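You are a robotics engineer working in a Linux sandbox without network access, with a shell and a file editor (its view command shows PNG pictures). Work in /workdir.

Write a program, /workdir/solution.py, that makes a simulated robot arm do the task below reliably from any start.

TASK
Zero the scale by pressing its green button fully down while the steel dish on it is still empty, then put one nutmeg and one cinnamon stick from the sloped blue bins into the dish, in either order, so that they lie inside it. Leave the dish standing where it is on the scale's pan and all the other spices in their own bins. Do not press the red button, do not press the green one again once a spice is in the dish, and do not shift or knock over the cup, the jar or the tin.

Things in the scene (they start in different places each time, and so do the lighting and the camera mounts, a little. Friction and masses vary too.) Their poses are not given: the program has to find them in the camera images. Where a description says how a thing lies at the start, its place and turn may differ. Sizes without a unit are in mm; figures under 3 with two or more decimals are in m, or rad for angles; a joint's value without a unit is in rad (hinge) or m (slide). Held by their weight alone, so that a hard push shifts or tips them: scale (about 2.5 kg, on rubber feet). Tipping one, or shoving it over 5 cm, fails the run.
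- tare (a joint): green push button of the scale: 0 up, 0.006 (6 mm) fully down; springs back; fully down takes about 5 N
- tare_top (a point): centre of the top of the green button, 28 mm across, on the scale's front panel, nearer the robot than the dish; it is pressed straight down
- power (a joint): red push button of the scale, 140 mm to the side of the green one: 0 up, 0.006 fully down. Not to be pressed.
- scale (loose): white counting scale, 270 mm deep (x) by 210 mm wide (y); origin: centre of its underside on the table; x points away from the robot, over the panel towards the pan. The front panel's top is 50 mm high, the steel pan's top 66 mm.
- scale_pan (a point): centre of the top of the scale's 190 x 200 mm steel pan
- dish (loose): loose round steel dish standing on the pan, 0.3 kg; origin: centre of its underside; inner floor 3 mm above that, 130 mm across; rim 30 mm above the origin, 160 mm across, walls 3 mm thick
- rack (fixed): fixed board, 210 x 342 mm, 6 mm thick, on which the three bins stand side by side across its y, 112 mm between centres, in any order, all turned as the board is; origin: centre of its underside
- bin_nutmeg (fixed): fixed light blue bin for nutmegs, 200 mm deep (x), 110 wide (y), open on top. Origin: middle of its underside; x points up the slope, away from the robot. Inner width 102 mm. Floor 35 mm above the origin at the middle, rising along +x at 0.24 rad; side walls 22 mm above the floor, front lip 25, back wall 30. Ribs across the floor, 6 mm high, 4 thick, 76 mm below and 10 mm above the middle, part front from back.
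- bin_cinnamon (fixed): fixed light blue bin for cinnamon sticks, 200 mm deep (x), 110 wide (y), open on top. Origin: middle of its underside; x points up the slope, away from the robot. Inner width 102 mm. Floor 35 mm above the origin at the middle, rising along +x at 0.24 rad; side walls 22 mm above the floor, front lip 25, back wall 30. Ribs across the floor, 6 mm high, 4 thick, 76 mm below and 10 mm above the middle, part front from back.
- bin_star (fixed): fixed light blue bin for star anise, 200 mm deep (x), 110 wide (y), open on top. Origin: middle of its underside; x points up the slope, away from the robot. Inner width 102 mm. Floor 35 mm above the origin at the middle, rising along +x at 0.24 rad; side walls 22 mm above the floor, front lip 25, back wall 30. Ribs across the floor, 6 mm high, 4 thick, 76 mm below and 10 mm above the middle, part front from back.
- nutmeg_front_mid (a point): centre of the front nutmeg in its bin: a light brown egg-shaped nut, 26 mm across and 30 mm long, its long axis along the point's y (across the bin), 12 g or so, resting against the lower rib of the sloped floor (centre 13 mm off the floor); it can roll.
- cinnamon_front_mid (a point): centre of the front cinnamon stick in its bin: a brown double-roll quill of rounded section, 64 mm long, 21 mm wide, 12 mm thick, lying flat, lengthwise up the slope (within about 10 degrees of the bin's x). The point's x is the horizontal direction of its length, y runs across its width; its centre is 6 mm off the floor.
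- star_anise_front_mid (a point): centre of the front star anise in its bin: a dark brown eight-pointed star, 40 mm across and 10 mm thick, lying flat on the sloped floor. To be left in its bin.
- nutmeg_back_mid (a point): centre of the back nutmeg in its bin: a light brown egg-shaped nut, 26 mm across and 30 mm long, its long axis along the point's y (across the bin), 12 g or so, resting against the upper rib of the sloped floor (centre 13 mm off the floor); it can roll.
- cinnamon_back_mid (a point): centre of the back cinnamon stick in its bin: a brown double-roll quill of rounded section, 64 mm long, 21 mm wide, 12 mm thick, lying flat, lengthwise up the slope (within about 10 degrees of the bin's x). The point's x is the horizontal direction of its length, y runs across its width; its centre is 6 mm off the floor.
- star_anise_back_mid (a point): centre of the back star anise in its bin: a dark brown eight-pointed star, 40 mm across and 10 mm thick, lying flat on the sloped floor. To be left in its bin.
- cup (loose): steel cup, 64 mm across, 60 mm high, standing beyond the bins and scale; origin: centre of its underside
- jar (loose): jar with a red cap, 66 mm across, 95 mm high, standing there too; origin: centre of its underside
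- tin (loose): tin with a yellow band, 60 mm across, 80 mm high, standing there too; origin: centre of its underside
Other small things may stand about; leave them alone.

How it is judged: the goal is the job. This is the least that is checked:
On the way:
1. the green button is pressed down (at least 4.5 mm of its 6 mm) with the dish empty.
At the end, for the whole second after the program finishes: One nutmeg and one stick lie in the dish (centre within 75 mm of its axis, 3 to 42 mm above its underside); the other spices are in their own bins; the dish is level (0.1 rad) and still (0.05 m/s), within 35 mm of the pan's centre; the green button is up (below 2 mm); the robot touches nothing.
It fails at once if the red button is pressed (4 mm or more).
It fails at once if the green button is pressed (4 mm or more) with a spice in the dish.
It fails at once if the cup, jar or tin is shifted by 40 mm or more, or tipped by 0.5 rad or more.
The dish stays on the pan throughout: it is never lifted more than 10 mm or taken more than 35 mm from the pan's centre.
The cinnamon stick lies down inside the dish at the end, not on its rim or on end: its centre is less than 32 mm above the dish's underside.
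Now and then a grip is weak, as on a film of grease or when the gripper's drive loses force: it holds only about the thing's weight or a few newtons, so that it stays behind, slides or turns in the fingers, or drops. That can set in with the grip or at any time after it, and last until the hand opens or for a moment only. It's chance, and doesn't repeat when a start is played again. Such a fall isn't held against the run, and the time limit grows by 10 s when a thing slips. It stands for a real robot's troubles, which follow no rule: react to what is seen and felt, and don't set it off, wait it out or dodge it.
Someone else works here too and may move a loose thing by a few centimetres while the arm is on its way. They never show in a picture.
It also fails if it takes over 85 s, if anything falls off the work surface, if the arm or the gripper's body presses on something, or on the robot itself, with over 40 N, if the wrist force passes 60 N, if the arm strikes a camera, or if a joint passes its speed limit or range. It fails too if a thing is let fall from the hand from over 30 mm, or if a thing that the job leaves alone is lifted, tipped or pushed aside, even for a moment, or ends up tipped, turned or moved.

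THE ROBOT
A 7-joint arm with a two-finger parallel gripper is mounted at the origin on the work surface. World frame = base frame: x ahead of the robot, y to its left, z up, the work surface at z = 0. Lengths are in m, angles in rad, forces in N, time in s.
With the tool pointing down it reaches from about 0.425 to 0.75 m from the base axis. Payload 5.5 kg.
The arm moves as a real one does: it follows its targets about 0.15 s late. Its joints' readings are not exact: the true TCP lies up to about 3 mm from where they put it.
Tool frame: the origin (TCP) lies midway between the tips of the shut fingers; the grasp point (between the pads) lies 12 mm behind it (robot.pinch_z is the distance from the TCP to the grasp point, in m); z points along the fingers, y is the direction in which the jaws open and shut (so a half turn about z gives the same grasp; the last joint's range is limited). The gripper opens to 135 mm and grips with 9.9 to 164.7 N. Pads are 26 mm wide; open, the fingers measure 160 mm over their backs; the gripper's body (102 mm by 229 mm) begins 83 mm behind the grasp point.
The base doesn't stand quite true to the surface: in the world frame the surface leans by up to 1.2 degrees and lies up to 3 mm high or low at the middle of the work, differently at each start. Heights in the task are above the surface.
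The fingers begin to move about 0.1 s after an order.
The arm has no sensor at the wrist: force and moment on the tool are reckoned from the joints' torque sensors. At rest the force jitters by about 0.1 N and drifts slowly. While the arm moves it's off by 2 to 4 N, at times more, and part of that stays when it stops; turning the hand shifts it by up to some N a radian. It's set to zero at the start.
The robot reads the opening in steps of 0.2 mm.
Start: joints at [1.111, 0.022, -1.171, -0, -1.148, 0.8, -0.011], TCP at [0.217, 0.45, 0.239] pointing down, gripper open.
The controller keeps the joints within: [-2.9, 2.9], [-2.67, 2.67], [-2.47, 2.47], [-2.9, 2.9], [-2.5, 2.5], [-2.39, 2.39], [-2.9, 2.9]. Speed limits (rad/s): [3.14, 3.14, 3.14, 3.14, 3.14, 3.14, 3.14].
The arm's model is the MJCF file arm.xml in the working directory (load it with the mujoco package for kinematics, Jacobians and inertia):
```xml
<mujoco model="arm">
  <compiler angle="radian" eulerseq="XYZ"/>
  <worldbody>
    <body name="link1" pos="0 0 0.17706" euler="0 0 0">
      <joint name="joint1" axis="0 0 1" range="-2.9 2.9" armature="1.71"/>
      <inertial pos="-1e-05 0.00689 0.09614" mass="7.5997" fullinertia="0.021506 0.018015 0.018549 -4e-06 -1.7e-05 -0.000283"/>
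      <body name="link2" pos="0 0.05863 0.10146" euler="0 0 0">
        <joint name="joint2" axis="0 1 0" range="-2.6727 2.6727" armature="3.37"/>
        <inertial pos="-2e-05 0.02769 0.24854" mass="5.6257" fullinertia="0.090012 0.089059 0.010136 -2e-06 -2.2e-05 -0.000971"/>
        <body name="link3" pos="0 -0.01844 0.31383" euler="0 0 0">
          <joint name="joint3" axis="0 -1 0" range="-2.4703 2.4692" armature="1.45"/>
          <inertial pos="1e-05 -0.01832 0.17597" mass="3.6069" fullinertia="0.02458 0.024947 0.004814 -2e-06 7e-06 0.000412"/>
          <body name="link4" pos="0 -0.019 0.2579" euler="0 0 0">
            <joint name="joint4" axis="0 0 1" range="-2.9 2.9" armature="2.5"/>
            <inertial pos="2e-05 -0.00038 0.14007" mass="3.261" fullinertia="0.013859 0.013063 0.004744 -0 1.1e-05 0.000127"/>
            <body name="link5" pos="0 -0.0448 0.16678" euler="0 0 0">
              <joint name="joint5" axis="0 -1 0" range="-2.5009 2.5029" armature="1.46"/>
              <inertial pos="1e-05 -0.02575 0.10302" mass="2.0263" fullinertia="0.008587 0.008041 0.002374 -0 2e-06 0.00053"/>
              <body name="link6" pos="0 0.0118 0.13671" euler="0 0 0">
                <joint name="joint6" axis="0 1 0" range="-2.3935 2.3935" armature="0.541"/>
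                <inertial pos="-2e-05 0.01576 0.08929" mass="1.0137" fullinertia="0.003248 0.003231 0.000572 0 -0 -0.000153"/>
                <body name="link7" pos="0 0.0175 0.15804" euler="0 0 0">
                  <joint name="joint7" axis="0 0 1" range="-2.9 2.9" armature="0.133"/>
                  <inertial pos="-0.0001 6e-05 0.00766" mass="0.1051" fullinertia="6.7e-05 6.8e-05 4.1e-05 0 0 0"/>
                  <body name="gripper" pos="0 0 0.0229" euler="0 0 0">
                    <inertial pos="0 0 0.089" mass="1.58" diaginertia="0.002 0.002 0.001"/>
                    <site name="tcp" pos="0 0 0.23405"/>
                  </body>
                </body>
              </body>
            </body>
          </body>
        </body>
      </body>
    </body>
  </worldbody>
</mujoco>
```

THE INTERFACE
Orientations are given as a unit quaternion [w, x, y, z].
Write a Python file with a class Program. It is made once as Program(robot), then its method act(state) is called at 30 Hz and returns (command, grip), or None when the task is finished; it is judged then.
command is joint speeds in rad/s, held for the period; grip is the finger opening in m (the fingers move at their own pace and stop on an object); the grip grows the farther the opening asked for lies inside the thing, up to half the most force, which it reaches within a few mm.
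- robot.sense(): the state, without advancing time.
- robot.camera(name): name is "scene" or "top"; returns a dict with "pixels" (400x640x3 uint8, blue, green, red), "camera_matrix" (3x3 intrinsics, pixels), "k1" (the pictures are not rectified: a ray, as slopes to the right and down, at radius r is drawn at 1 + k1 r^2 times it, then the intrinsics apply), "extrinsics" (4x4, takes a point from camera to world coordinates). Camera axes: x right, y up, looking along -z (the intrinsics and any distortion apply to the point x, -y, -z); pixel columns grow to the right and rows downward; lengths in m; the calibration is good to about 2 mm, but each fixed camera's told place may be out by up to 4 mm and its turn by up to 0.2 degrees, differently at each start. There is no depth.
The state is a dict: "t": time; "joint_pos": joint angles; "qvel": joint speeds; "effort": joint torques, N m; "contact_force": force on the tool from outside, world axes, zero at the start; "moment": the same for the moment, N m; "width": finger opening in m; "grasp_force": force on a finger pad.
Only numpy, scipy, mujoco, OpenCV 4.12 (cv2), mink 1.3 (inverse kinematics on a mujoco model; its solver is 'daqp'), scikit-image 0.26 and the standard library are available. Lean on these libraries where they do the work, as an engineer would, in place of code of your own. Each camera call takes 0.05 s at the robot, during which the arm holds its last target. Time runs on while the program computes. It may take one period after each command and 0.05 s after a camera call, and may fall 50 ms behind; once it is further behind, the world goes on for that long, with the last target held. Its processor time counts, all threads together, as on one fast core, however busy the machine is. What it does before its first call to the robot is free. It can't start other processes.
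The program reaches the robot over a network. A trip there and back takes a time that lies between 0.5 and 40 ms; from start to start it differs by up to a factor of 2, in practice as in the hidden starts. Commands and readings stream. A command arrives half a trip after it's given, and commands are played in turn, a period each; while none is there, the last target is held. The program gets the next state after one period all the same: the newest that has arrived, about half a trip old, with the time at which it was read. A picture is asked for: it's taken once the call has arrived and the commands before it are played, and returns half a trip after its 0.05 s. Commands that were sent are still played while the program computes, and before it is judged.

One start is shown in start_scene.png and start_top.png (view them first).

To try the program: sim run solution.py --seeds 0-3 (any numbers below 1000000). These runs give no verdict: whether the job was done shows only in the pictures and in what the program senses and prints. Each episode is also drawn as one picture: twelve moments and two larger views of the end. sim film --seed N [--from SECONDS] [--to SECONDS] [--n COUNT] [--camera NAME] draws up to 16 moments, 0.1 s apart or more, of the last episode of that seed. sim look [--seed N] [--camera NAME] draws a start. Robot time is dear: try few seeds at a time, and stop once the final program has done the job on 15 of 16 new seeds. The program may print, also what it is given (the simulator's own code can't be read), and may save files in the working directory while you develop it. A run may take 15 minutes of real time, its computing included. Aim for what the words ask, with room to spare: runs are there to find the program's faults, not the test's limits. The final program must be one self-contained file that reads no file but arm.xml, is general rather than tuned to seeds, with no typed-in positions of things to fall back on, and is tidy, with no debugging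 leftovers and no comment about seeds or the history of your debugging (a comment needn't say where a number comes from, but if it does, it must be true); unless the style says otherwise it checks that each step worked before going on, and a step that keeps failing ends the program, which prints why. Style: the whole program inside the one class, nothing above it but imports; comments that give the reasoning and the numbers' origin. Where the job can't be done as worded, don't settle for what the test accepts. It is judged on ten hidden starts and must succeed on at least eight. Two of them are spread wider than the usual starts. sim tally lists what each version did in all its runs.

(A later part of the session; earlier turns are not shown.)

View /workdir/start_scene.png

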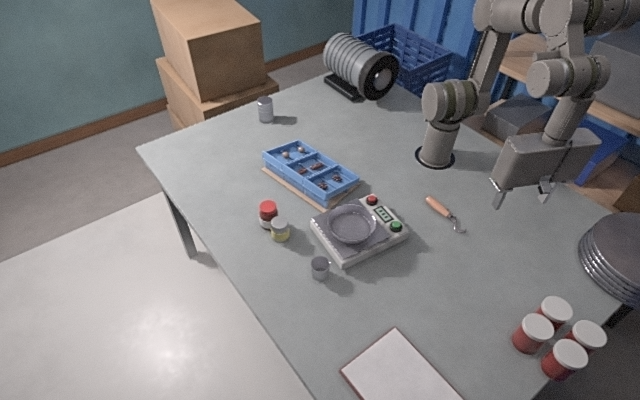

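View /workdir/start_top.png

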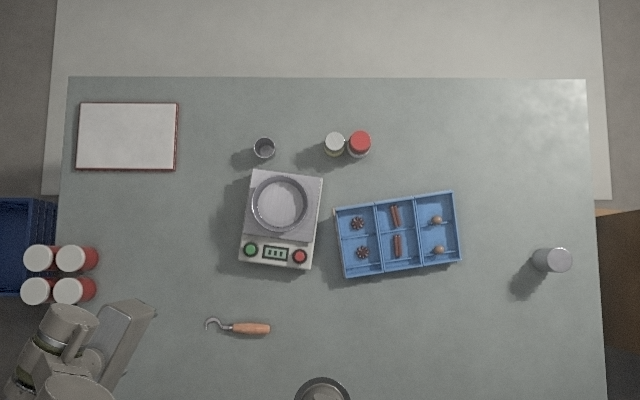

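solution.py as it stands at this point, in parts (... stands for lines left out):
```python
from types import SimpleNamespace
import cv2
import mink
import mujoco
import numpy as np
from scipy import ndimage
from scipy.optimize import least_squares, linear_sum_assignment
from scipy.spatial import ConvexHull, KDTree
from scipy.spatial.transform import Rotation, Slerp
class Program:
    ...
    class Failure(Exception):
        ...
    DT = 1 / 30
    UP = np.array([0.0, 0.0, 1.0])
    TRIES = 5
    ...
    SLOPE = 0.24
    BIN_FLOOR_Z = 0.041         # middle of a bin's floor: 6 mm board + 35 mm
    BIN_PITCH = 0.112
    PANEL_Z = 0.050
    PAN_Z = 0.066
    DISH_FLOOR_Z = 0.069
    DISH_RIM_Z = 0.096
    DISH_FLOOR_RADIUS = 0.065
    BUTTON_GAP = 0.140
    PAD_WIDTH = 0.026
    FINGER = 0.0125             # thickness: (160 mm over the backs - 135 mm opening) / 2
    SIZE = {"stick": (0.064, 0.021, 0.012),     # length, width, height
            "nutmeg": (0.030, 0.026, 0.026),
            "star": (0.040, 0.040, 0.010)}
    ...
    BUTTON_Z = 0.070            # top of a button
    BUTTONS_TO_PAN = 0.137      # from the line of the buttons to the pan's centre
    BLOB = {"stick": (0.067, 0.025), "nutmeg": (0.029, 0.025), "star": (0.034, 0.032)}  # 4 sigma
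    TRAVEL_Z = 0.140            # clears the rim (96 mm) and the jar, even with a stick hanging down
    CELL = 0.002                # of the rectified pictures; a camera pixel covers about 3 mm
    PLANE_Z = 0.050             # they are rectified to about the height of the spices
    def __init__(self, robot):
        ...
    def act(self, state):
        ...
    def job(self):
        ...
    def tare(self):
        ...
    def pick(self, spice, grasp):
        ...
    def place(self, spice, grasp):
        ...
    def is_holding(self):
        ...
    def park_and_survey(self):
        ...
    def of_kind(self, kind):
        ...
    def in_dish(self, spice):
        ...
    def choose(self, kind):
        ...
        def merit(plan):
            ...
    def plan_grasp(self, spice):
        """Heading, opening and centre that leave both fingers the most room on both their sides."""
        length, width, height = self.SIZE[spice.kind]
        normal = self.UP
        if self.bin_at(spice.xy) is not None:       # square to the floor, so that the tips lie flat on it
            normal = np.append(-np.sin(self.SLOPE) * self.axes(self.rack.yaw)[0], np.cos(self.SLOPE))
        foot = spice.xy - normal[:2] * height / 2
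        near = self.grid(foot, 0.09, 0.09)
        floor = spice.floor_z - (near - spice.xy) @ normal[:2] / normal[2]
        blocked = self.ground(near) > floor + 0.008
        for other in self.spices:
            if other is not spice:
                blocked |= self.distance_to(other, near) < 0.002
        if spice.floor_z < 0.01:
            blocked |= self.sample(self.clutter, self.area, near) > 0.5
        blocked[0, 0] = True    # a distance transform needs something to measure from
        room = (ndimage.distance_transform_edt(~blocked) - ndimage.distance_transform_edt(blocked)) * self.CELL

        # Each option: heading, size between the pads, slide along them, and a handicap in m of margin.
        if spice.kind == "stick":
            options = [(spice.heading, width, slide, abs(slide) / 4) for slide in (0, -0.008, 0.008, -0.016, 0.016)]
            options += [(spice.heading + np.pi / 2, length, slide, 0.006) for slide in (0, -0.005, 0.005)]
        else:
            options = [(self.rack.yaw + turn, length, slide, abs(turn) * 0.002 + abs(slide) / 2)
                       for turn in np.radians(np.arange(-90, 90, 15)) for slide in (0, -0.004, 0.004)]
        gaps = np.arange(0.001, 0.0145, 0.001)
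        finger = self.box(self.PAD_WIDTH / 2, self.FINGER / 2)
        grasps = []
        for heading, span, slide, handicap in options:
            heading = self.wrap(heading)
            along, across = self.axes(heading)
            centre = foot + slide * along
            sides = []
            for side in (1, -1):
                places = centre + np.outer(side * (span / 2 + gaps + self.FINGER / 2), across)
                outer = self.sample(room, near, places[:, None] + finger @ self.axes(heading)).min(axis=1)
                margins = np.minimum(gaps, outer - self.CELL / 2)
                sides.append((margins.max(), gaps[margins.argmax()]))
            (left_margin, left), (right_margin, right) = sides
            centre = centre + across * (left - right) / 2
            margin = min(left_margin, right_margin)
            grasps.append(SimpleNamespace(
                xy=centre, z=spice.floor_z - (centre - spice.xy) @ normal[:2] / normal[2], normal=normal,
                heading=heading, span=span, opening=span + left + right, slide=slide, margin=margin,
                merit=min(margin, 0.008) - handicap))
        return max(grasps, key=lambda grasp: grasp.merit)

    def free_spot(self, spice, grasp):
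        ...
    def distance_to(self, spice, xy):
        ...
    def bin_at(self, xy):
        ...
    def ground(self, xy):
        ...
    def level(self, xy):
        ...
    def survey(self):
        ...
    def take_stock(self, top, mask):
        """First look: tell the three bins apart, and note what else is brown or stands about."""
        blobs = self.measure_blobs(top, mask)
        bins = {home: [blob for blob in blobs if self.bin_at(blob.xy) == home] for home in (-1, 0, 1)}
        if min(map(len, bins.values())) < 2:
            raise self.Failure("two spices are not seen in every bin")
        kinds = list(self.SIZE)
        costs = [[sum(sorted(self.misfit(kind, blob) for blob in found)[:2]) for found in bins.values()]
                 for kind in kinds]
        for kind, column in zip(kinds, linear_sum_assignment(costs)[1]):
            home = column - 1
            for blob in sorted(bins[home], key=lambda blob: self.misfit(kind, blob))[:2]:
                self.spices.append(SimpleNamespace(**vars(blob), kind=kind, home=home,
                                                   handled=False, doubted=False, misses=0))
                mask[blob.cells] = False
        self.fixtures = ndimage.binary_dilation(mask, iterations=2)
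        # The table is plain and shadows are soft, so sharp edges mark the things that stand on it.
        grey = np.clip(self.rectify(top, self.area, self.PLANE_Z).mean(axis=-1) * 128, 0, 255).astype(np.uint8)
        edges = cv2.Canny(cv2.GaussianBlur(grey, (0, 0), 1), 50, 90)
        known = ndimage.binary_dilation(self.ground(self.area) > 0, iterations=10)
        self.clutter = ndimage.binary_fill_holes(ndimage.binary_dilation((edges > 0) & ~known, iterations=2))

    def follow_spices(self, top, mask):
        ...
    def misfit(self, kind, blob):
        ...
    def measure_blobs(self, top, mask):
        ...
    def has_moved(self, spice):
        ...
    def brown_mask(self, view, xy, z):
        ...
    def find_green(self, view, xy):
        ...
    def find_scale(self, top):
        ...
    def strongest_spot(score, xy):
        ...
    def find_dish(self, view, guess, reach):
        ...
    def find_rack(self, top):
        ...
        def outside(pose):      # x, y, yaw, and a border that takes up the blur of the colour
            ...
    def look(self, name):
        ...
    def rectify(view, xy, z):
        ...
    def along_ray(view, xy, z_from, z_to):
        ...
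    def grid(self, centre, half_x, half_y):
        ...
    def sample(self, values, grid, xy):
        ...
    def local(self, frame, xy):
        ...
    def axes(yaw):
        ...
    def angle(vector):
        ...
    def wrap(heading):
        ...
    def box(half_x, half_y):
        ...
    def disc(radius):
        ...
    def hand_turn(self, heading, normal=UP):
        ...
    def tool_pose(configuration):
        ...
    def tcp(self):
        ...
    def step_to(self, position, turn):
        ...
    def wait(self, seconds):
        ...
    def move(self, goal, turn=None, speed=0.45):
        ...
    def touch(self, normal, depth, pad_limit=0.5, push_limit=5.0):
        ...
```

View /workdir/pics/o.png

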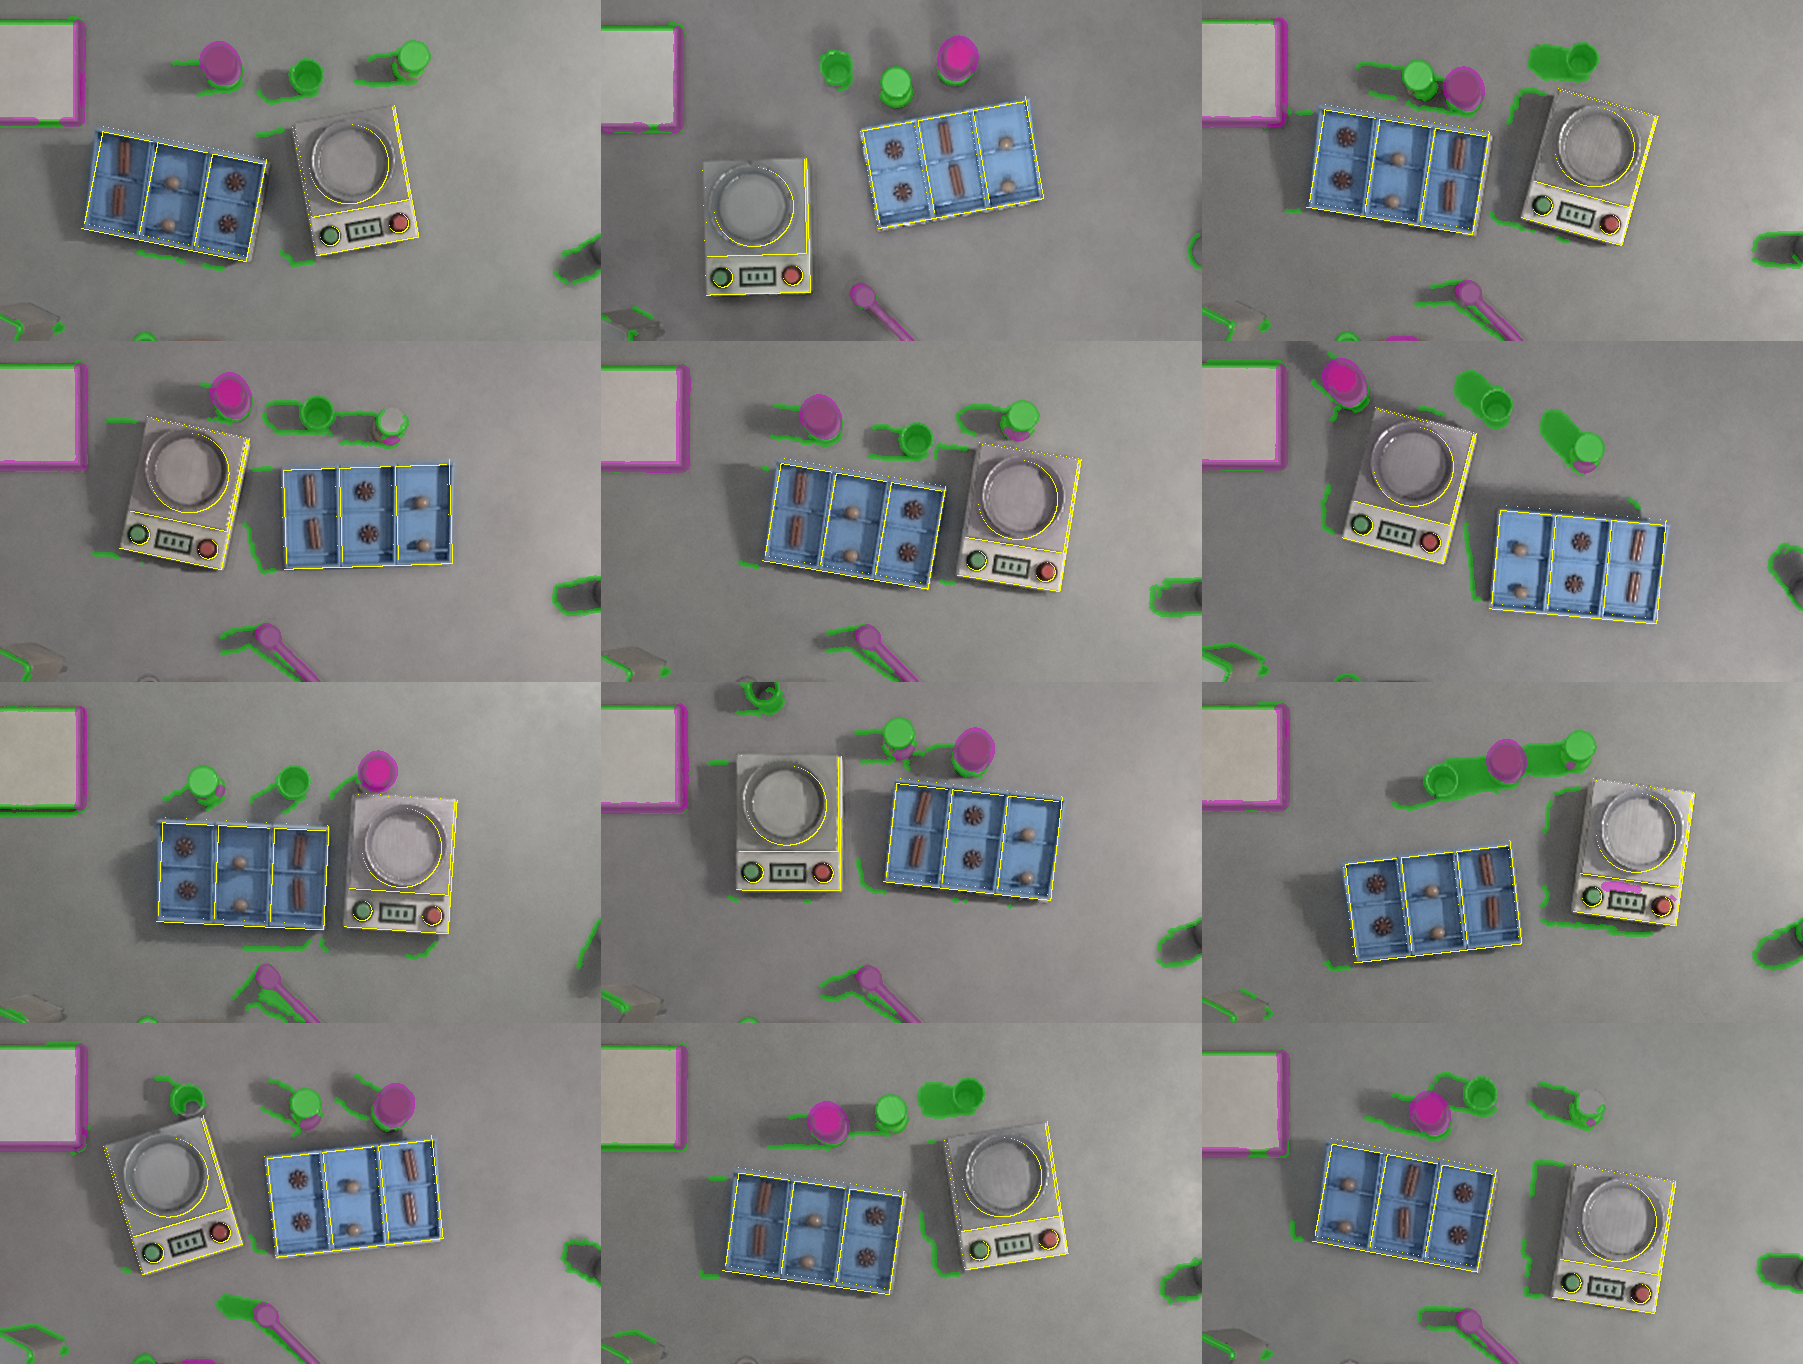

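```bash
cd /workdir; python - <<'E'
s=open('solution.py').read()
s=s.replace("""        if spice.floor_z < 0.01:
            blocked |= self.sample(self.clutter, self.area, near) > 0.5
""","")
s=s.replace("""            margin = min(left_margin, right_margin)
""","""            margin = min(left_margin, right_margin)
            # Clutter may be only a shadow's edge, so it counts against a grasp without ruling it out.
            reach = self.box(self.PAD_WIDTH / 2 + 0.005, span / 2 + 0.01 + self.FINGER) @ self.axes(heading)
            handicap += 0.03 * self.sample(self.clutter, self.area, centre + reach).mean()
""")
s=s.replace("# The table is plain and shadows are soft, so sharp edges mark the things that stand on it.","# The table is plain, so sharp edges mark the things that stand on it.")
open('solution.py','w').write(s)
E
cat > dev_tail.py <<'E'

import pickle,os,time
Base=Program
class Program(Base):
    def __init__(self,r):
        Base.__init__(self,r);self.log=[];self.pics=[];self.name='data/run_%d_%d.pkl'%(time.time()%100000,os.getpid());print(self.name)
    def act(self,st):
        r=Base.act(self,st)
        self.log.append(dict(st,tcp=self.tcp(),tgt=self.tool_pose(self.target)[0],grip=self.grip,sq=self.squeezing))
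        if r is None: pickle.dump((self.log,self.pics),open(self.name,'wb'))
        return r
    def look(self,n):
        v=Base.look(self,n);self.pics.append((self.state['t'],n,dict(v,pixels=v['pixels'].astype(np.float16))));return v
    def say(self,*a): print('  %.1f'%self.state['t'],*[(np.asarray(x)*1e3).round(1).tolist() if not isinstance(x,str) else x for x in a])
    def survey(self):
        Base.survey(self);self.say('survey dish',self.dish,'green',self.scale.green,*[y for s in self.spices if s.handled or s.doubted for y in (s.kind,s.xy,s.floor_z,[s.length,s.width])])
    def touch(self,n,d,**k):
        i=len(self.log);p=yield from Base.touch(self,n,d,**k)
        f=[l['contact_force']@n for l in self.log[i:]]
        self.say('touch z',p[-1][0],'now',self.tcp(),'stroke',min([z for z,q in p if q<.3],default=0)-p[-1][0],'peak %.1f left %.1f pad %.1f'%(max(f)-f[4],f[-1]-f[4],self.state['grasp_force']))
        return p
    def pick(self,s,g):
        self.say('pick',s.kind,s.xy,'z',g.z,'lvl',self.level(g.xy),'margin',g.margin,'open',g.opening,'h %.2f'%g.heading)
        r=yield from Base.pick(self,s,g);self.say('picked %s f %.1f'%(r,self.state['grasp_force']),self.state['width']);return r
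E
cat > dev.sh <<'E'
cat solution.py dev_tail.py $2 > dev.py; sim run dev.py --seeds $1
E
time bash dev.sh 1-4
```

```text
seed 1: ran (61.4 s, 0.13 s of it while the program computed)
  peaks (forces smoothed over 0.04 s; joint_speed as a share of its limit): {'wrist_N': 38.73, 'joint_speed': 0.58}
  printed:
    data/run_15153_7581.pkl
      0.0 survey dish [506.6, 294.8] green [365.7, 357.2]
      4.5 touch z 68.5 now [366.0, 357.6, 68.4] stroke 6.6 peak 24.7 left 20.5 pad 10.1
      4.9 pick stick [561.4, -111.2] z 32.6 lvl 1.1 margin 11.1 open 47.0 h 0.22
      10.9 touch z 32.4 now [563.7, -110.0, 32.2] stroke 0.5 peak 29.4 left 28.6 pad 13.7
    The stick slipped out as it was lifted.
      13.8 picked False f 0.0 3.9
      15.5 survey dish [506.6, 294.9] green [365.6, 357.1] stick [561.2, -110.9] 32.2 [68.2, 26.3]
      15.5 pick stick [561.2, -110.9] z 32.5 lvl -1.0 margin 11.5 open 47.0 h 0.20
      21.9 touch z 32.2 now [562.9, -110.2, 32.0] stroke 0.5 peak 28.0 left 27.2 pad 13.6
    The stick slipped out as it was lifted.
      24.9 picked False f 0.0 3.1
      26.6 survey dish [506.6, 294.9] green [365.6, 357.2] stick [560.6, -110.8] 32.1 [69.2, 26.5]
      26.6 pick stick [560.6, -110.8] z 32.4 lvl -1.0 margin 11.5 open 47.0 h 0.19
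      33.0 touch z 32.1 now [562.4, -110.0, 31.9] stroke 0.5 peak 28.3 left 27.5 pad 13.6
    The stick slipped out as it was lifted.
      36.0 picked False f 0.0 3.1
      37.6 survey dish [506.6, 295.0] green [365.5, 357.2] stick [560.5, -110.7] 32.1 [69.3, 26.4]
      37.6 pick stick [560.5, -110.7] z 32.4 lvl -1.0 margin 12.0 open 47.0 h 0.19
      44.0 touch z 32.1 now [562.2, -110.0, 31.9] stroke 0.5 peak 28.0 left 27.1 pad 13.6
    The stick slipped out as it was lifted.
      47.0 picked False f 0.0 3.1
      48.7 survey dish [506.6, 294.9] green [365.6, 357.2] stick [560.1, -110.6] 31.9 [69.1, 26.4]
      48.7 pick stick [560.1, -110.6] z 32.3 lvl -1.0 margin 12.0 open 47.0 h 0.19
      55.1 touch z 31.9 now [561.8, -109.8, 31.8] stroke 0.5 peak 30.7 left 29.8 pad 14.1
    The stick slipped out as it was lifted.
      58.1 picked False f 0.0 3.3
      59.7 survey dish [506.6, 294.9] green [365.6, 357.2] stick [560.2, -110.5] 32.0 [69.6, 26.4]
    Stopped at 59.7 s: no stick lies in the dish after 5 tries
seed 2: ran (59.1 s, 0.19 s of it while the program computed)
  peaks (forces smoothed over 0.04 s; joint_speed as a share of its limit): {'wrist_N': 33.96, 'joint_speed': 0.76}
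  printed:
    data/run_15152_7583.pkl
      0.0 survey dish [626.4, -184.7] green [509.2, -80.6]
      5.4 touch z 63.0 now [509.9, -80.6, 62.9] stroke 6.6 peak 28.6 left 25.2 pad 9.8
      5.9 pick stick [529.8, 106.4] z 32.9 lvl -0.3 margin 11.9 open 47.0 h -0.05
      11.5 touch z 34.2 now [531.5, 105.6, 34.1] stroke 0.5 peak 28.4 left 27.6 pad 14.7
    The stick slipped out as it was lifted.
      14.4 picked False f 0.0 3.0
      15.8 survey dish [626.4, -184.6] green [509.1, -80.6] stick [530.0, 106.5] 32.6 [67.3, 27.6]
      15.8 pick stick [530.0, 106.5] z 33.0 lvl -0.1 margin 11.2 open 47.0 h -0.05
      21.9 touch z 34.3 now [531.9, 105.2, 34.2] stroke 0.3 peak 32.5 left 31.4 pad 16.5
    The stick slipped out as it was lifted.
      24.8 picked False f 0.0 3.9
      26.2 survey dish [626.4, -184.6] green [509.2, -80.6] stick [529.9, 106.5] 32.5 [68.1, 27.5]
      26.2 pick stick [529.9, 106.5] z 32.9 lvl -0.1 margin 11.2 open 47.0 h -0.06
      32.3 touch z 34.3 now [531.8, 105.2, 34.1] stroke 0.3 peak 33.7 left 32.4 pad 16.7
    The stick slipped out as it was lifted.
      35.2 picked False f 0.0 3.9
      36.6 survey dish [626.4, -184.6] green [509.1, -80.6] stick [530.0, 106.5] 32.6 [67.3, 27.6]
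      36.6 pick stick [530.0, 106.5] z 33.0 lvl -0.1 margin 11.2 open 47.0 h -0.05
      42.7 touch z 34.3 now [531.9, 105.2, 34.2] stroke 0.3 peak 34.1 left 33.0 pad 16.5
    The stick slipped out as it was lifted.
      45.6 picked False f 0.0 3.0
      47.0 survey dish [626.3, -184.5] green [509.1, -80.6] stick [529.9, 106.4] 32.5 [67.3, 27.4]
      47.0 pick stick [529.9, 106.4] z 32.9 lvl -0.1 margin 11.9 open 47.0 h -0.06
      53.1 touch z 34.3 now [531.8, 105.1, 34.1] stroke 0.3 peak 35.8 left 34.7 pad 16.7
    The stick slipped out as it was lifted.
      56.0 picked False f 0.0 3.9
      57.4 survey dish [626.4, -184.7] green [509.2, -80.6] stick [529.9, 106.5] 32.5 [67.3, 27.7]
    Stopped at 57.4 s: no stick lies in the dish after 5 tries
seed 3: ran (60.31 s, 0.13 s of it while the program computed)
  peaks (forces smoothed over 0.04 s; joint_speed as a share of its limit): {'wrist_N': 39.73, 'joint_speed': 0.54}
  printed:
    data/run_15153_7585.pkl
      0.0 survey dish [656.3, 221.9] green [532.9, 321.1]
      5.1 touch z 63.0 now [533.6, 321.5, 62.8] stroke 6.7 peak 20.9 left 20.7 pad 9.8
      5.5 pick stick [536.0, -27.9] z 32.7 lvl -0.2 margin 10.0 open 45.0 h 0.15
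      11.5 touch z 28.5 now [538.9, -25.9, 28.4] stroke 0.3 peak 37.3 left 36.3 pad 17.9
    The stick slipped out as it was lifted.
      14.4 picked False f 0.0 3.4
      15.9 survey dish [656.3, 221.9] green [533.0, 321.1] stick [535.7, -27.9] 32.4 [65.1, 26.4]
      15.9 pick stick [535.7, -27.9] z 32.7 lvl -3.9 margin 10.0 open 45.0 h 0.14
      22.3 touch z 28.2 now [537.8, -25.8, 28.1] stroke 0.2 peak 40.5 left 39.6 pad 18.7
    The stick slipped out as it was lifted.
      25.1 picked False f 0.0 3.4
      26.6 survey dish [656.3, 221.8] green [533.0, 321.1] stick [536.0, -27.9] 32.4 [64.7, 26.5]
      26.6 pick stick [536.0, -27.9] z 32.7 lvl -3.9 margin 10.0 open 45.0 h 0.15
      33.0 touch z 28.5 now [538.0, -25.8, 28.2] stroke 0.5 peak 29.5 left 28.5 pad 14.1
    The stick slipped out as it was lifted.
      35.8 picked False f 0.0 3.7
      37.3 survey dish [656.3, 221.8] green [533.0, 321.0] stick [536.1, -27.8] 32.4 [64.5, 26.1]
      37.3 pick stick [536.1, -27.8] z 32.7 lvl -3.9 margin 10.0 open 45.0 h 0.14
      43.7 touch z 28.5 now [538.1, -25.6, 28.2] stroke 0.5 peak 28.9 left 28.0 pad 14.3
    The stick slipped out as it was lifted.
      46.5 picked False f 0.0 3.9
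      48.0 survey dish [656.3, 221.9] green [532.9, 321.1] stick [536.0, -27.9] 32.4 [64.8, 26.6]
      48.0 pick stick [536.0, -27.9] z 32.7 lvl -3.9 margin 10.0 open 45.0 h 0.16
      54.3 touch z 28.5 now [538.0, -25.8, 28.2] stroke 0.5 peak 29.2 left 28.3 pad 14.1
    The stick slipped out as it was lifted.
      57.1 picked False f 0.0 3.9
      58.6 survey dish [656.3, 221.9] green [532.9, 321.1] stick [536.0, -27.9] 32.4 [64.7, 26.5]
    Stopped at 58.6 s: no stick lies in the dish after 5 tries
seed 4: ran (61.08 s, 0.18 s of it while the program computed)
  peaks (forces smoothed over 0.04 s; joint_speed as a share of its limit): {'wrist_N': 53.41, 'joint_speed': 0.76}
  printed:
    data/run_15152_7582.pkl
      0.0 survey dish [603.1, -233.4] green [481.0, -150.4]
      5.1 touch z 70.1 now [481.6, -150.5, 70.0] stroke 6.6 peak 25.4 left 20.4 pad 10.0
      5.6 pick stick [541.1, 211.6] z 33.0 lvl 3.7 margin 12.8 open 48.0 h -0.11
      11.5 touch z 34.7 now [543.8, 210.9, 34.6] stroke 0.4 peak 33.9 left 33.3 pad 14.9
    The stick slipped out as it was lifted.
      14.5 picked False f 0.0 3.6
      16.0 survey dish [603.1, -233.4] green [481.0, -150.4] stick [541.2, 211.7] 32.7 [66.4, 26.9]
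      16.0 pick stick [541.2, 211.7] z 33.1 lvl 1.4 margin 12.8 open 48.0 h -0.11
      22.4 touch z 34.5 now [543.3, 211.1, 34.4] stroke 0.2 peak 36.2 left 35.4 pad 16.9
    The stick slipped out as it was lifted.
      25.4 picked False f 0.0 3.7
      26.9 survey dish [603.1, -233.4] green [481.0, -150.4] stick [541.3, 211.6] 32.7 [66.3, 26.8]
      26.9 pick stick [541.3, 211.6] z 33.1 lvl 1.4 margin 12.8 open 48.0 h -0.11
      33.2 touch z 34.6 now [543.4, 211.0, 34.4] stroke 0.7 peak 35.6 left 34.8 pad 17.1
    The stick slipped out as it was lifted.
      36.2 picked False f 0.0 3.7
      37.7 survey dish [603.1, -233.4] green [481.0, -150.4] stick [541.4, 211.6] 32.7 [66.2, 26.8]
      37.7 pick stick [541.4, 211.6] z 33.1 lvl 1.4 margin 12.7 open 48.0 h -0.11
      44.0 touch z 34.8 now [543.5, 211.0, 34.5] stroke 0.5 peak 26.7 left 26.0 pad 13.1
    The stick slipped out as it was lifted.
      47.1 picked False f 0.0 3.4
      48.5 survey dish [603.1, -233.4] green [481.0, -150.4] stick [541.2, 211.7] 32.7 [66.4, 26.8]
      48.5 pick stick [541.2, 211.7] z 33.0 lvl 1.4 margin 12.8 open 48.0 h -0.12
      54.8 touch z 34.7 now [543.3, 211.0, 34.5] stroke 0.5 peak 28.5 left 28.0 pad 13.1
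    The stick slipped out as it was lifted.
      57.9 picked False f 0.0 3.4
      59.3 survey dish [603.1, -233.4] green [481.0, -150.4] stick [541.0, 211.7] 32.6 [66.9, 26.7]
    Stopped at 59.3 s: no stick lies in the dish after 5 tries
seed 1 drawn, picture: /workdir/pics/film_17_1.png
seed 2 drawn, picture: /workdir/pics/film_17_2.png
seed 3 drawn, picture: /workdir/pics/film_17_3.png
seed 4 drawn, picture: /workdir/pics/film_17_4.png
4 run

real	2m4.066s
user	0m0.030s
sys	0m0.010s
```

```bash
cd /workdir; cat > lg.py <<'E'
import pickle,sys,numpy as np
np.set_printoptions(suppress=True,linewidth=200)
log,pics=pickle.load(open(sys.argv[1],'rb'))
for l in log:
    if float(sys.argv[2])<l['t']<float(sys.argv[3]): print(round(l['t'],2),(l['tcp']*1000).round(1),'tgt',(l['tgt']*1000).round(1),l['contact_force'].round(1),round(l['width']*1000,1),round(l['grip']*1e3,1),round(l['grasp_force'],1),l['effort'].round(1))
E
python lg.py data/run_15152_7582.pkl 10.2 13.4
```

```text
10.21 [542.2 211.1  41.4] tgt [542.3 210.9  37.7] [ 2.8  5.7 -0.2] 48.0 48.0 0.0 [-14.2 -10.7  24.3  -1.6   7.   -4.2  -0.4]
10.24 [542.3 211.1  41. ] tgt [542.4 210.9  37.2] [ 2.5  5.7 -0.5] 48.0 48.0 0.0 [-14.1 -11.   24.6  -1.5   7.2  -4.3  -0.3]
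10.28 [542.4 211.1  40.5] tgt [542.5 210.9  36.7] [ 2.   5.6 -0.1] 48.0 48.0 0.0 [-14.2 -10.8  24.6  -1.5   7.4  -4.4  -0.4]
10.31 [542.5 211.1  40. ] tgt [542.6 210.8  36.3] [2.1 5.3 0.1] 48.0 48.0 0.0 [-14.  -10.8  24.4  -1.3   7.3  -4.3  -0.3]
10.34 [542.6 211.   39.5] tgt [542.8 210.8  35.8] [1.8 5.2 0.2] 48.0 48.0 0.0 [-14.  -10.8  24.5  -1.3   7.5  -4.5  -0.4]
10.38 [542.7 211.   39. ] tgt [542.9 210.8  35.3] [ 1.6  5.2 -0. ] 48.0 48.0 0.0 [-14.1 -10.9  24.8  -1.2   7.5  -4.6  -0.3]
10.41 [542.8 211.   38.5] tgt [543.  210.8  34.8] [1.3 4.9 0.1] 48.0 48.0 0.0 [-14.  -10.9  24.7  -1.2   7.7  -4.6  -0.4]
10.44 [543. 211.  38.] tgt [543.1 210.8  34.3] [1.2 4.9 0.3] 48.0 48.0 0.0 [-14.  -10.9  24.7  -1.2   7.7  -4.6  -0.4]
10.47 [543.1 211.   37.5] tgt [543.2 210.7  33.8] [1.3 5.1 0.9] 48.0 48.0 0.0 [-14.2 -10.4  24.2  -1.1   7.4  -4.5  -0.3]
10.51 [543.2 211.   37.1] tgt [543.3 210.7  33.3] [1.3 5.2 0.8] 48.0 48.0 0.0 [-14.1 -10.5  24.4  -1.1   7.5  -4.5  -0.3]
10.54 [543.3 211.   36.6] tgt [543.5 210.7  32.9] [1.1 5.4 0.6] 48.0 48.0 0.0 [-14.4 -10.8  24.5  -1.3   7.6  -4.6  -0.2]
10.57 [543.4 210.9  36.1] tgt [543.6 210.7  32.4] [1.4 5.7 0.5] 48.0 48.0 0.0 [-14.4 -10.8  24.4  -1.3   7.4  -4.5  -0.2]
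10.61 [543.5 210.9  35.6] tgt [543.7 210.7  31.9] [1.1 6.  0.7] 48.0 48.0 0.0 [-14.6 -10.7  24.4  -1.4   7.4  -4.4  -0.2]
10.64 [543.6 210.9  35.1] tgt [543.8 210.6  31.4] [1.3 5.6 0.3] 48.0 48.0 0.0 [-14.5 -10.9  24.5  -1.3   7.6  -4.5  -0.3]
10.68 [543.7 210.9  34.7] tgt [542.1 210.9  38.4] [-2.8  6.  13. ] 48.0 48.0 7.2 [-14.9  -9.2  22.7  -1.3   7.5  -4.7  -0.2]
10.71 [543.8 210.9  34.6] tgt [542.1 210.9  38.4] [-6.5  6.2 21.7] 48.0 48.0 11.4 [-16.2  -2.2  21.2  -1.4   8.4  -5.7  -0.3]
10.74 [543.8 210.9  34.6] tgt [542.1 210.9  38.4] [-9.2  6.  29. ] 48.0 48.0 15.3 [-16.5   0.   20.7  -1.3   8.6  -6.1  -0.1]
10.78 [543.8 210.9  34.6] tgt [542.1 210.9  38.4] [-9.3  5.8 28.5] 48.0 48.0 14.9 [-13.4 -20.   25.9  -1.3   7.1  -4.8  -0.2]
10.81 [543.8 210.9  34.6] tgt [542.1 210.9  38.4] [-9.3  5.7 28.3] 48.0 48.0 14.9 [-11.2 -35.8  29.8  -1.2   5.4  -3.3  -0.1]
10.84 [543.8 210.9  34.6] tgt [542.1 210.9  38.4] [-9.2  5.8 28.4] 48.0 48.0 14.9 [-10.3 -44.   32.   -1.1   4.4  -2.   -0.2]
10.88 [543.8 210.9  34.6] tgt [542.1 210.9  38.4] [-9.2  5.8 28.4] 48.0 48.0 14.9 [ -9.9 -48.3  33.2  -1.1   3.6  -1.3  -0.1]
10.91 [543.8 210.9  34.6] tgt [542.1 210.9  38.4] [-9.2  5.8 28.4] 48.0 48.0 14.9 [ -9.7 -50.7  33.9  -1.1   3.1  -0.7  -0.3]
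10.94 [543.8 210.9  34.6] tgt [542.1 210.9  38.4] [-9.2  5.8 28.3] 48.0 48.0 14.9 [ -9.8 -52.   34.3  -1.1   2.7  -0.2  -0.2]
10.97 [543.8 210.9  34.6] tgt [542.1 210.9  38.4] [-9.3  5.8 28.3] 48.0 48.0 14.9 [ -9.7 -52.7  34.7  -1.1   2.5   0.1  -0.2]
11.01 [543.8 210.9  34.6] tgt [542.1 210.9  38.4] [-9.3  5.9 28.4] 48.0 48.0 14.9 [ -9.7 -53.1  34.8  -1.1   2.2   0.2  -0.2]
11.04 [543.8 210.9  34.6] tgt [542.1 210.9  38.4] [-9.3  5.8 28.4] 48.0 48.0 14.9 [ -9.8 -53.2  34.9  -1.1   2.1   0.4  -0.2]
11.07 [543.8 210.9  34.6] tgt [542.1 210.9  38.4] [-9.2  5.8 28.4] 48.0 48.0 14.9 [ -9.8 -53.5  35.   -1.1   2.1   0.4  -0.2]
11.11 [543.8 210.9  34.6] tgt [542.1 210.9  38.4] [-9.2  5.8 28.3] 48.0 48.0 14.9 [ -9.8 -53.5  35.   -1.    2.1   0.5  -0.3]
11.14 [543.8 210.9  34.6] tgt [542.1 210.9  38.4] [-9.2  5.8 28.4] 48.0 48.0 14.9 [ -9.7 -53.6  35.   -1.1   2.    0.6  -0.2]
11.18 [543.8 210.9  34.6] tgt [542.1 210.9  38.4] [-9.2  5.9 28.4] 48.0 48.0 14.9 [ -9.8 -53.6  35.1  -1.1   2.    0.6  -0.1]
11.21 [543.8 210.9  34.6] tgt [542.1 210.9  38.4] [-9.2  5.9 28.4] 48.0 48.0 14.9 [ -9.9 -53.6  35.1  -1.    2.    0.6  -0.2]
11.24 [543.8 210.9  34.6] tgt [542.1 210.9  38.4] [-9.3  5.9 28.4] 48.0 48.0 14.9 [ -9.9 -53.6  35.   -1.1   2.    0.6  -0.3]
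11.28 [543.8 210.9  34.6] tgt [542.8 210.8  35.5] [-9.3  5.8 28.5] 48.0 48.0 14.9 [ -9.9 -53.6  35.1  -1.1   2.    0.6  -0.2]
11.31 [543.8 210.9  34.6] tgt [542.8 210.8  35.5] [-9.2  5.8 28.4] 48.0 48.0 14.9 [ -9.8 -53.6  35.1  -1.1   2.    0.6  -0.3]
11.34 [543.8 210.9  34.6] tgt [542.8 210.8  35.5] [-9.3  5.9 28.5] 48.0 48.0 14.9 [-10.1 -52.6  34.8  -1.1   2.1   0.5  -0.2]
11.38 [543.8 210.9  34.6] tgt [542.8 210.8  35.5] [-9.3  5.9 28.4] 48.0 48.0 14.9 [-11.4 -42.8  32.3  -1.1   2.9  -0.1  -0.2]
11.41 [543.8 210.9  34.6] tgt [542.8 210.8  35.5] [-9.3  5.9 28.4] 48.0 48.0 14.9 [-12.4 -35.8  30.4  -1.2   3.7  -0.9  -0.2]
11.44 [543.8 210.9  34.6] tgt [542.8 210.8  35.5] [-9.3  5.9 28.4] 48.0 48.0 14.9 [-12.8 -32.3  29.4  -1.2   4.4  -1.5  -0.2]
11.47 [543.8 210.9  34.6] tgt [542.8 210.8  35.5] [-9.3  5.9 28.5] 48.0 48.0 14.9 [-12.9 -30.4  28.7  -1.2   4.8  -1.8  -0.2]
11.51 [543.8 210.9  34.6] tgt [542.8 210.8  35.5] [-9.2  5.9 28.4] 48.0 47.3 14.9 [-13.  -29.4  28.3  -1.2   5.1  -2.1  -0.2]
11.54 [543.8 210.9  34.6] tgt [542.8 210.8  35.5] [-9.3  5.9 28.4] 48.0 47.3 14.9 [-13.  -28.8  28.1  -1.3   5.3  -2.3  -0.2]
11.57 [543.8 210.9  34.6] tgt [542.8 210.8  35.5] [-9.3  5.8 28.4] 48.0 47.3 14.9 [-13.  -28.5  28.   -1.2   5.4  -2.5  -0.2]
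11.61 [543.8 210.9  34.6] tgt [542.8 210.8  35.5] [-9.3  5.8 28.4] 48.0 47.3 14.9 [-12.9 -28.4  27.9  -1.3   5.5  -2.5  -0.2]
11.64 [543.8 210.9  34.6] tgt [542.8 210.8  35.5] [-9.3  5.9 28.4] 48.0 47.3 14.9 [-12.9 -28.3  27.8  -1.2   5.6  -2.5  -0.2]
11.68 [543.8 210.8  34.6] tgt [542.8 210.8  35.5] [-9.1  1.8 29.4] 47.7 47.0 15.3 [-13.  -28.2  27.8  -1.2   5.6  -2.5  -0.1]
11.71 [543.8 210.8  34.5] tgt [542.8 210.8  35.5] [-8.9  0.  29.8] 47.6 46.9 15.4 [-12.8 -28.2  27.8  -1.2   5.6  -2.6  -0.2]
11.74 [543.7 210.8  34.5] tgt [542.8 210.8  35.5] [-9.1 -0.6 30. ] 47.6 46.9 15.5 [-12.8 -28.   27.8  -1.2   5.6  -2.6  -0.1]
11.78 [543.8 210.8  34.5] tgt [542.8 210.8  35.5] [-9. -1. 30.] 47.6 46.9 15.5 [-13.  -28.1  27.7  -1.2   5.6  -2.6  -0.2]
11.81 [543.7 210.8  34.5] tgt [542.8 210.8  35.5] [-8.9 -1.1 30.2] 47.4 46.7 15.5 [-12.9 -28.1  27.6  -1.2   5.6  -2.7  -0.2]
11.84 [543.7 210.7  34.5] tgt [542.8 210.8  35.5] [-8.9 -3.4 30.7] 47.3 46.6 15.8 [-12.9 -28.1  27.7  -1.2   5.6  -2.6  -0.2]
11.88 [543.7 210.7  34.5] tgt [542.8 210.8  35.5] [-9.  -5.4 31.1] 47.3 46.6 16.0 [-12.8 -28.   27.7  -1.3   5.6  -2.5  -0.2]
11.91 [543.7 210.7  34.5] tgt [542.8 210.8  35.5] [-8.9 -6.1 31.4] 47.1 46.4 16.1 [-12.9 -28.   27.6  -1.2   5.6  -2.6  -0.2]
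11.94 [543.7 210.7  34.5] tgt [542.8 210.8  35.5] [-8.8 -6.5 31.4] 47.1 46.4 16.1 [-12.9 -28.1  27.7  -1.1   5.6  -2.6  -0.2]
11.97 [543.7 210.6  34.5] tgt [542.8 210.8  35.5] [-9.8 -6.  32.1] 47.1 46.4 16.6 [-10.9 -28.1  27.7  -1.2   5.6  -2.6  -0.2]
12.01 [543.7 210.5  34.5] tgt [542.8 210.8  35.5] [-11.2  -5.3  33.2] 47.0 46.3 17.3 [-11.1 -28.1  27.7  -1.2   5.6  -2.6  -0.2]
12.04 [543.7 210.5  34.5] tgt [542.8 210.8  35.5] [-11.8  -5.   33.6] 46.8 46.1 17.6 [-11.4 -28.1  27.6  -1.2   5.6  -2.5  -0.2]
12.07 [543.7 210.5  34.5] tgt [542.8 210.8  35.5] [-12.2  -5.6  34.3] 46.8 46.1 17.9 [-11.1 -28.1  27.7  -1.2   5.6  -2.6  -0.2]
12.11 [543.7 210.4  34.5] tgt [542.8 210.8  35.5] [-12.5  -5.5  34.5] 46.6 45.9 18.1 [-11.2 -28.1  27.6  -1.    5.5  -2.6  -0.2]
12.14 [543.7 210.4  34.5] tgt [542.8 210.8  35.5] [-12.6  -5.6  34.6] 46.6 45.9 18.2 [-11.3 -28.   27.7  -1.2   5.5  -2.6  -0.2]
12.18 [543.7 210.4  34.5] tgt [542.8 210.8  35.5] [-12.9  -6.   35.1] 46.6 45.9 18.4 [-11.2 -28.1  27.7  -1.2   5.5  -2.5  -0.2]
12.21 [543.7 210.4  34.5] tgt [542.8 210.8  35.5] [-13.4  -6.8  35.7] 46.5 45.8 18.8 [-10.7 -28.1  27.6  -1.1   5.4  -2.5  -0.2]
12.24 [543.7 210.3  34.5] tgt [542.8 210.8  35.5] [-13.7  -6.6  36. ] 46.5 45.8 19.0 [-10.9 -28.2  27.5  -1.2   5.4  -2.5  -0.1]
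12.28 [543.7 210.3  34.5] tgt [542.8 210.8  35.5] [-14.   -7.5  36.5] 46.3 45.6 19.3 [-10.5 -28.2  27.6  -1.1   5.4  -2.4  -0.2]
12.31 [543.7 210.3  34.5] tgt [542.8 210.8  35.5] [-14.2  -7.7  36.8] 46.3 45.6 19.5 [-10.5 -28.1  27.6  -1.2   5.4  -2.5  -0.2]
12.34 [543.7 210.3  34.5] tgt [542.8 210.8  35.5] [-14.5  -7.5  37.2] 46.3 45.6 19.6 [-10.6 -28.1  27.5  -1.1   5.4  -2.5  -0.2]
12.38 [543.7 210.2  34.5] tgt [542.8 210.8  35.5] [-14.7  -8.2  37.6] 46.2 45.5 19.8 [-10.5 -28.   27.6  -1.2   5.4  -2.5  -0.2]
12.41 [543.7 210.2  34.5] tgt [542.8 210.8  35.5] [-15.   -8.1  37.9] 46.2 45.5 19.9 [-10.4 -28.   27.5  -1.2   5.4  -2.5  -0.1]
12.44 [543.7 210.2  34.5] tgt [542.8 210.8  35.5] [-15.4  -8.9  38.3] 46.0 45.3 20.2 [-10.2 -28.1  27.5  -1.1   5.5  -2.5  -0.2]
12.47 [543.7 210.2  34.5] tgt [542.8 210.8  35.5] [-15.6  -8.8  38.5] 46.0 45.3 20.4 [-10.1 -28.1  27.6  -1.2   5.4  -2.5  -0.1]
12.51 [543.7 210.2  34.5] tgt [542.8 210.8  35.5] [-15.6  -9.   38.8] 46.0 45.3 20.5 [-10.2 -28.1  27.6  -1.2   5.4  -2.5  -0.2]
12.54 [543.7 210.1  34.5] tgt [542.8 210.8  35.5] [-16.   -9.6  39.1] 45.9 45.2 20.7 [ -9.9 -28.1  27.6  -1.2   5.4  -2.5  -0.2]
12.57 [543.7 210.1  34.5] tgt [542.8 210.8  35.5] [-16.3  -9.5  39.5] 45.9 45.2 20.9 [-10.  -28.1  27.6  -1.2   5.5  -2.5  -0.1]
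12.61 [543.7 210.1  34.5] tgt [542.8 210.8  35.5] [-16.6 -10.2  39.9] 45.7 45.0 21.2 [ -9.8 -28.1  27.6  -1.3   5.4  -2.5  -0.2]
12.64 [543.7 210.1  34.5] tgt [542.8 210.8  35.5] [-17.  -10.2  40.3] 45.7 45.0 21.4 [ -9.9 -28.   27.4  -1.3   5.3  -2.4  -0.2]
12.68 [543.7 210.1  34.5] tgt [542.8 210.8  35.5] [-17.1 -10.   40.4] 45.7 45.0 21.4 [ -9.9 -28.1  27.6  -1.3   5.3  -2.4  -0.2]
12.71 [543.7 210.   34.5] tgt [542.8 210.8  35.6] [-17.4 -10.8  40.9] 45.7 45.0 21.7 [ -9.5 -28.   27.5  -1.2   5.4  -2.5  -0.2]
12.74 [543.7 210.   34.5] tgt [542.7 210.8  35.9] [-17.6 -10.8  41.2] 45.6 44.9 21.8 [ -9.6 -28.   27.5  -1.2   5.4  -2.5  -0.2]
12.78 [543.7 210.   34.5] tgt [542.5 210.8  36.7] [-17.9 -11.5  41.8] 45.6 44.9 22.1 [ -9.2 -27.9  27.5  -1.1   5.2  -2.4  -0.3]
12.81 [543.7 210.   34.5] tgt [542.2 210.9  38.2] [-18.4 -11.3  42.2] 45.6 44.9 22.4 [ -9.6 -28.2  27.8  -1.    5.3  -2.4  -0.3]
12.84 [543.7 209.9  34.5] tgt [541.6 211.   40.5] [-18.9 -10.9  42.6] 45.4 44.7 22.6 [ -9.7 -29.5  28.2  -0.8   5.   -2.3  -0.2]
12.88 [543.7 209.9  34.5] tgt [540.9 211.2  43.5] [-19.  -10.8  42.5] 45.4 44.7 22.6 [ -9.7 -33.6  29.4  -0.7   4.7  -2.   -0.3]
12.91 [543.7 209.9  34.5] tgt [540.  211.3  47.4] [-18.9 -12.2  42.9] 45.4 44.7 22.8 [ -8.4 -41.8  31.5  -0.6   4.   -1.3  -0.3]
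12.94 [543.7 209.9  34.5] tgt [538.8 211.5  52.1] [-13.  -10.9  39.4] 45.2 44.5 20.4 [ -6.6 -55.   35.   -0.5   2.5  -0.8  -0.3]
12.97 [543.7 209.8  34.6] tgt [537.5 211.8  57.5] [ -6.3 -10.6  25.3] 45.2 44.5 12.9 [ -3.8 -63.8  40.2  -0.3   0.4   0.9  -0.3]
13.01 [543.8 210.2  34.9] tgt [536.1 212.1  63.5] [ 0.8  7.7 -0.5] 44.9 43.5 0.3 [ -0.3 -79.2  47.6  -0.3  -2.3   3.6  -0.4]
13.04 [544.1 210.3  35.8] tgt [534.5 212.3  70. ] [ 2.9  5.  -1.7] 44.8 42.5 0.0 [  4.2 -81.9  57.5  -0.3  -4.7   6.4  -0.4]
13.07 [543.7 210.1  37.5] tgt [532.8 212.6  77. ] [ 3.3  6.8 -2.3] 44.8 41.5 0.0 [ 10.  -85.1  62.7  -0.3  -6.2   7.4  -0.3]
13.11 [542.4 209.4  40.5] tgt [531.1 213.   84.1] [ 2.6  6.2 -2.6] 44.6 40.5 0.0 [ 10.4 -85.8  63.3   0.2  -5.4   6.7  -0.3]
13.14 [540.5 208.8  44.8] tgt [529.3 213.3  91.4] [ 1.3  6.9 -1.5] 44.6 39.5 0.0 [  9.1 -83.7  62.4   0.1  -4.4   6.1  -0.3]
13.18 [538.7 208.7  50.3] tgt [527.6 213.6  98.6] [ 1.7  6.4 -1.1] 44.0 38.5 0.0 [  9.2 -81.3  61.    0.6  -4.1   6.   -0.3]
13.21 [537.2 208.9  56.9] tgt [525.9 213.8 105.5] [ 1.8  7.5 -0.4] 43.4 37.5 0.0 [  8.4 -79.1  59.7   0.6  -4.3   6.2  -0.4]
13.24 [535.9 209.5  64.1] tgt [524.3 214.1 112. ] [ 1.9  6.3 -0. ] 42.4 36.5 0.0 [  8.8 -77.3  59.    1.2  -4.1   6.   -0.4]
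13.28 [534.6 210.2  71.7] tgt [522.9 214.3 118.1] [2.7 6.6 0. ] 41.5 35.5 0.0 [  8.7 -75.6  58.2   1.5  -4.4   6.3  -0.4]
13.31 [533.2 211.   79.5] tgt [521.6 214.5 123.5] [3.1 6.9 0.9] 40.6 34.5 0.0 [  8.3 -73.   56.7   1.7  -4.5   6.5  -0.4]
13.34 [531.7 211.7  87.1] tgt [520.5 214.7 128.1] [2.3 7.1 0.9] 39.5 33.5 0.0 [  7.7 -70.9  55.9   1.3  -4.    6.1  -0.3]
13.38 [530.3 212.3  94.4] tgt [519.5 214.9 132. ] [2.3 6.9 1.2] 38.5 32.5 0.0 [  7.9 -70.1  55.7   1.   -4.    6.   -0.3]
```

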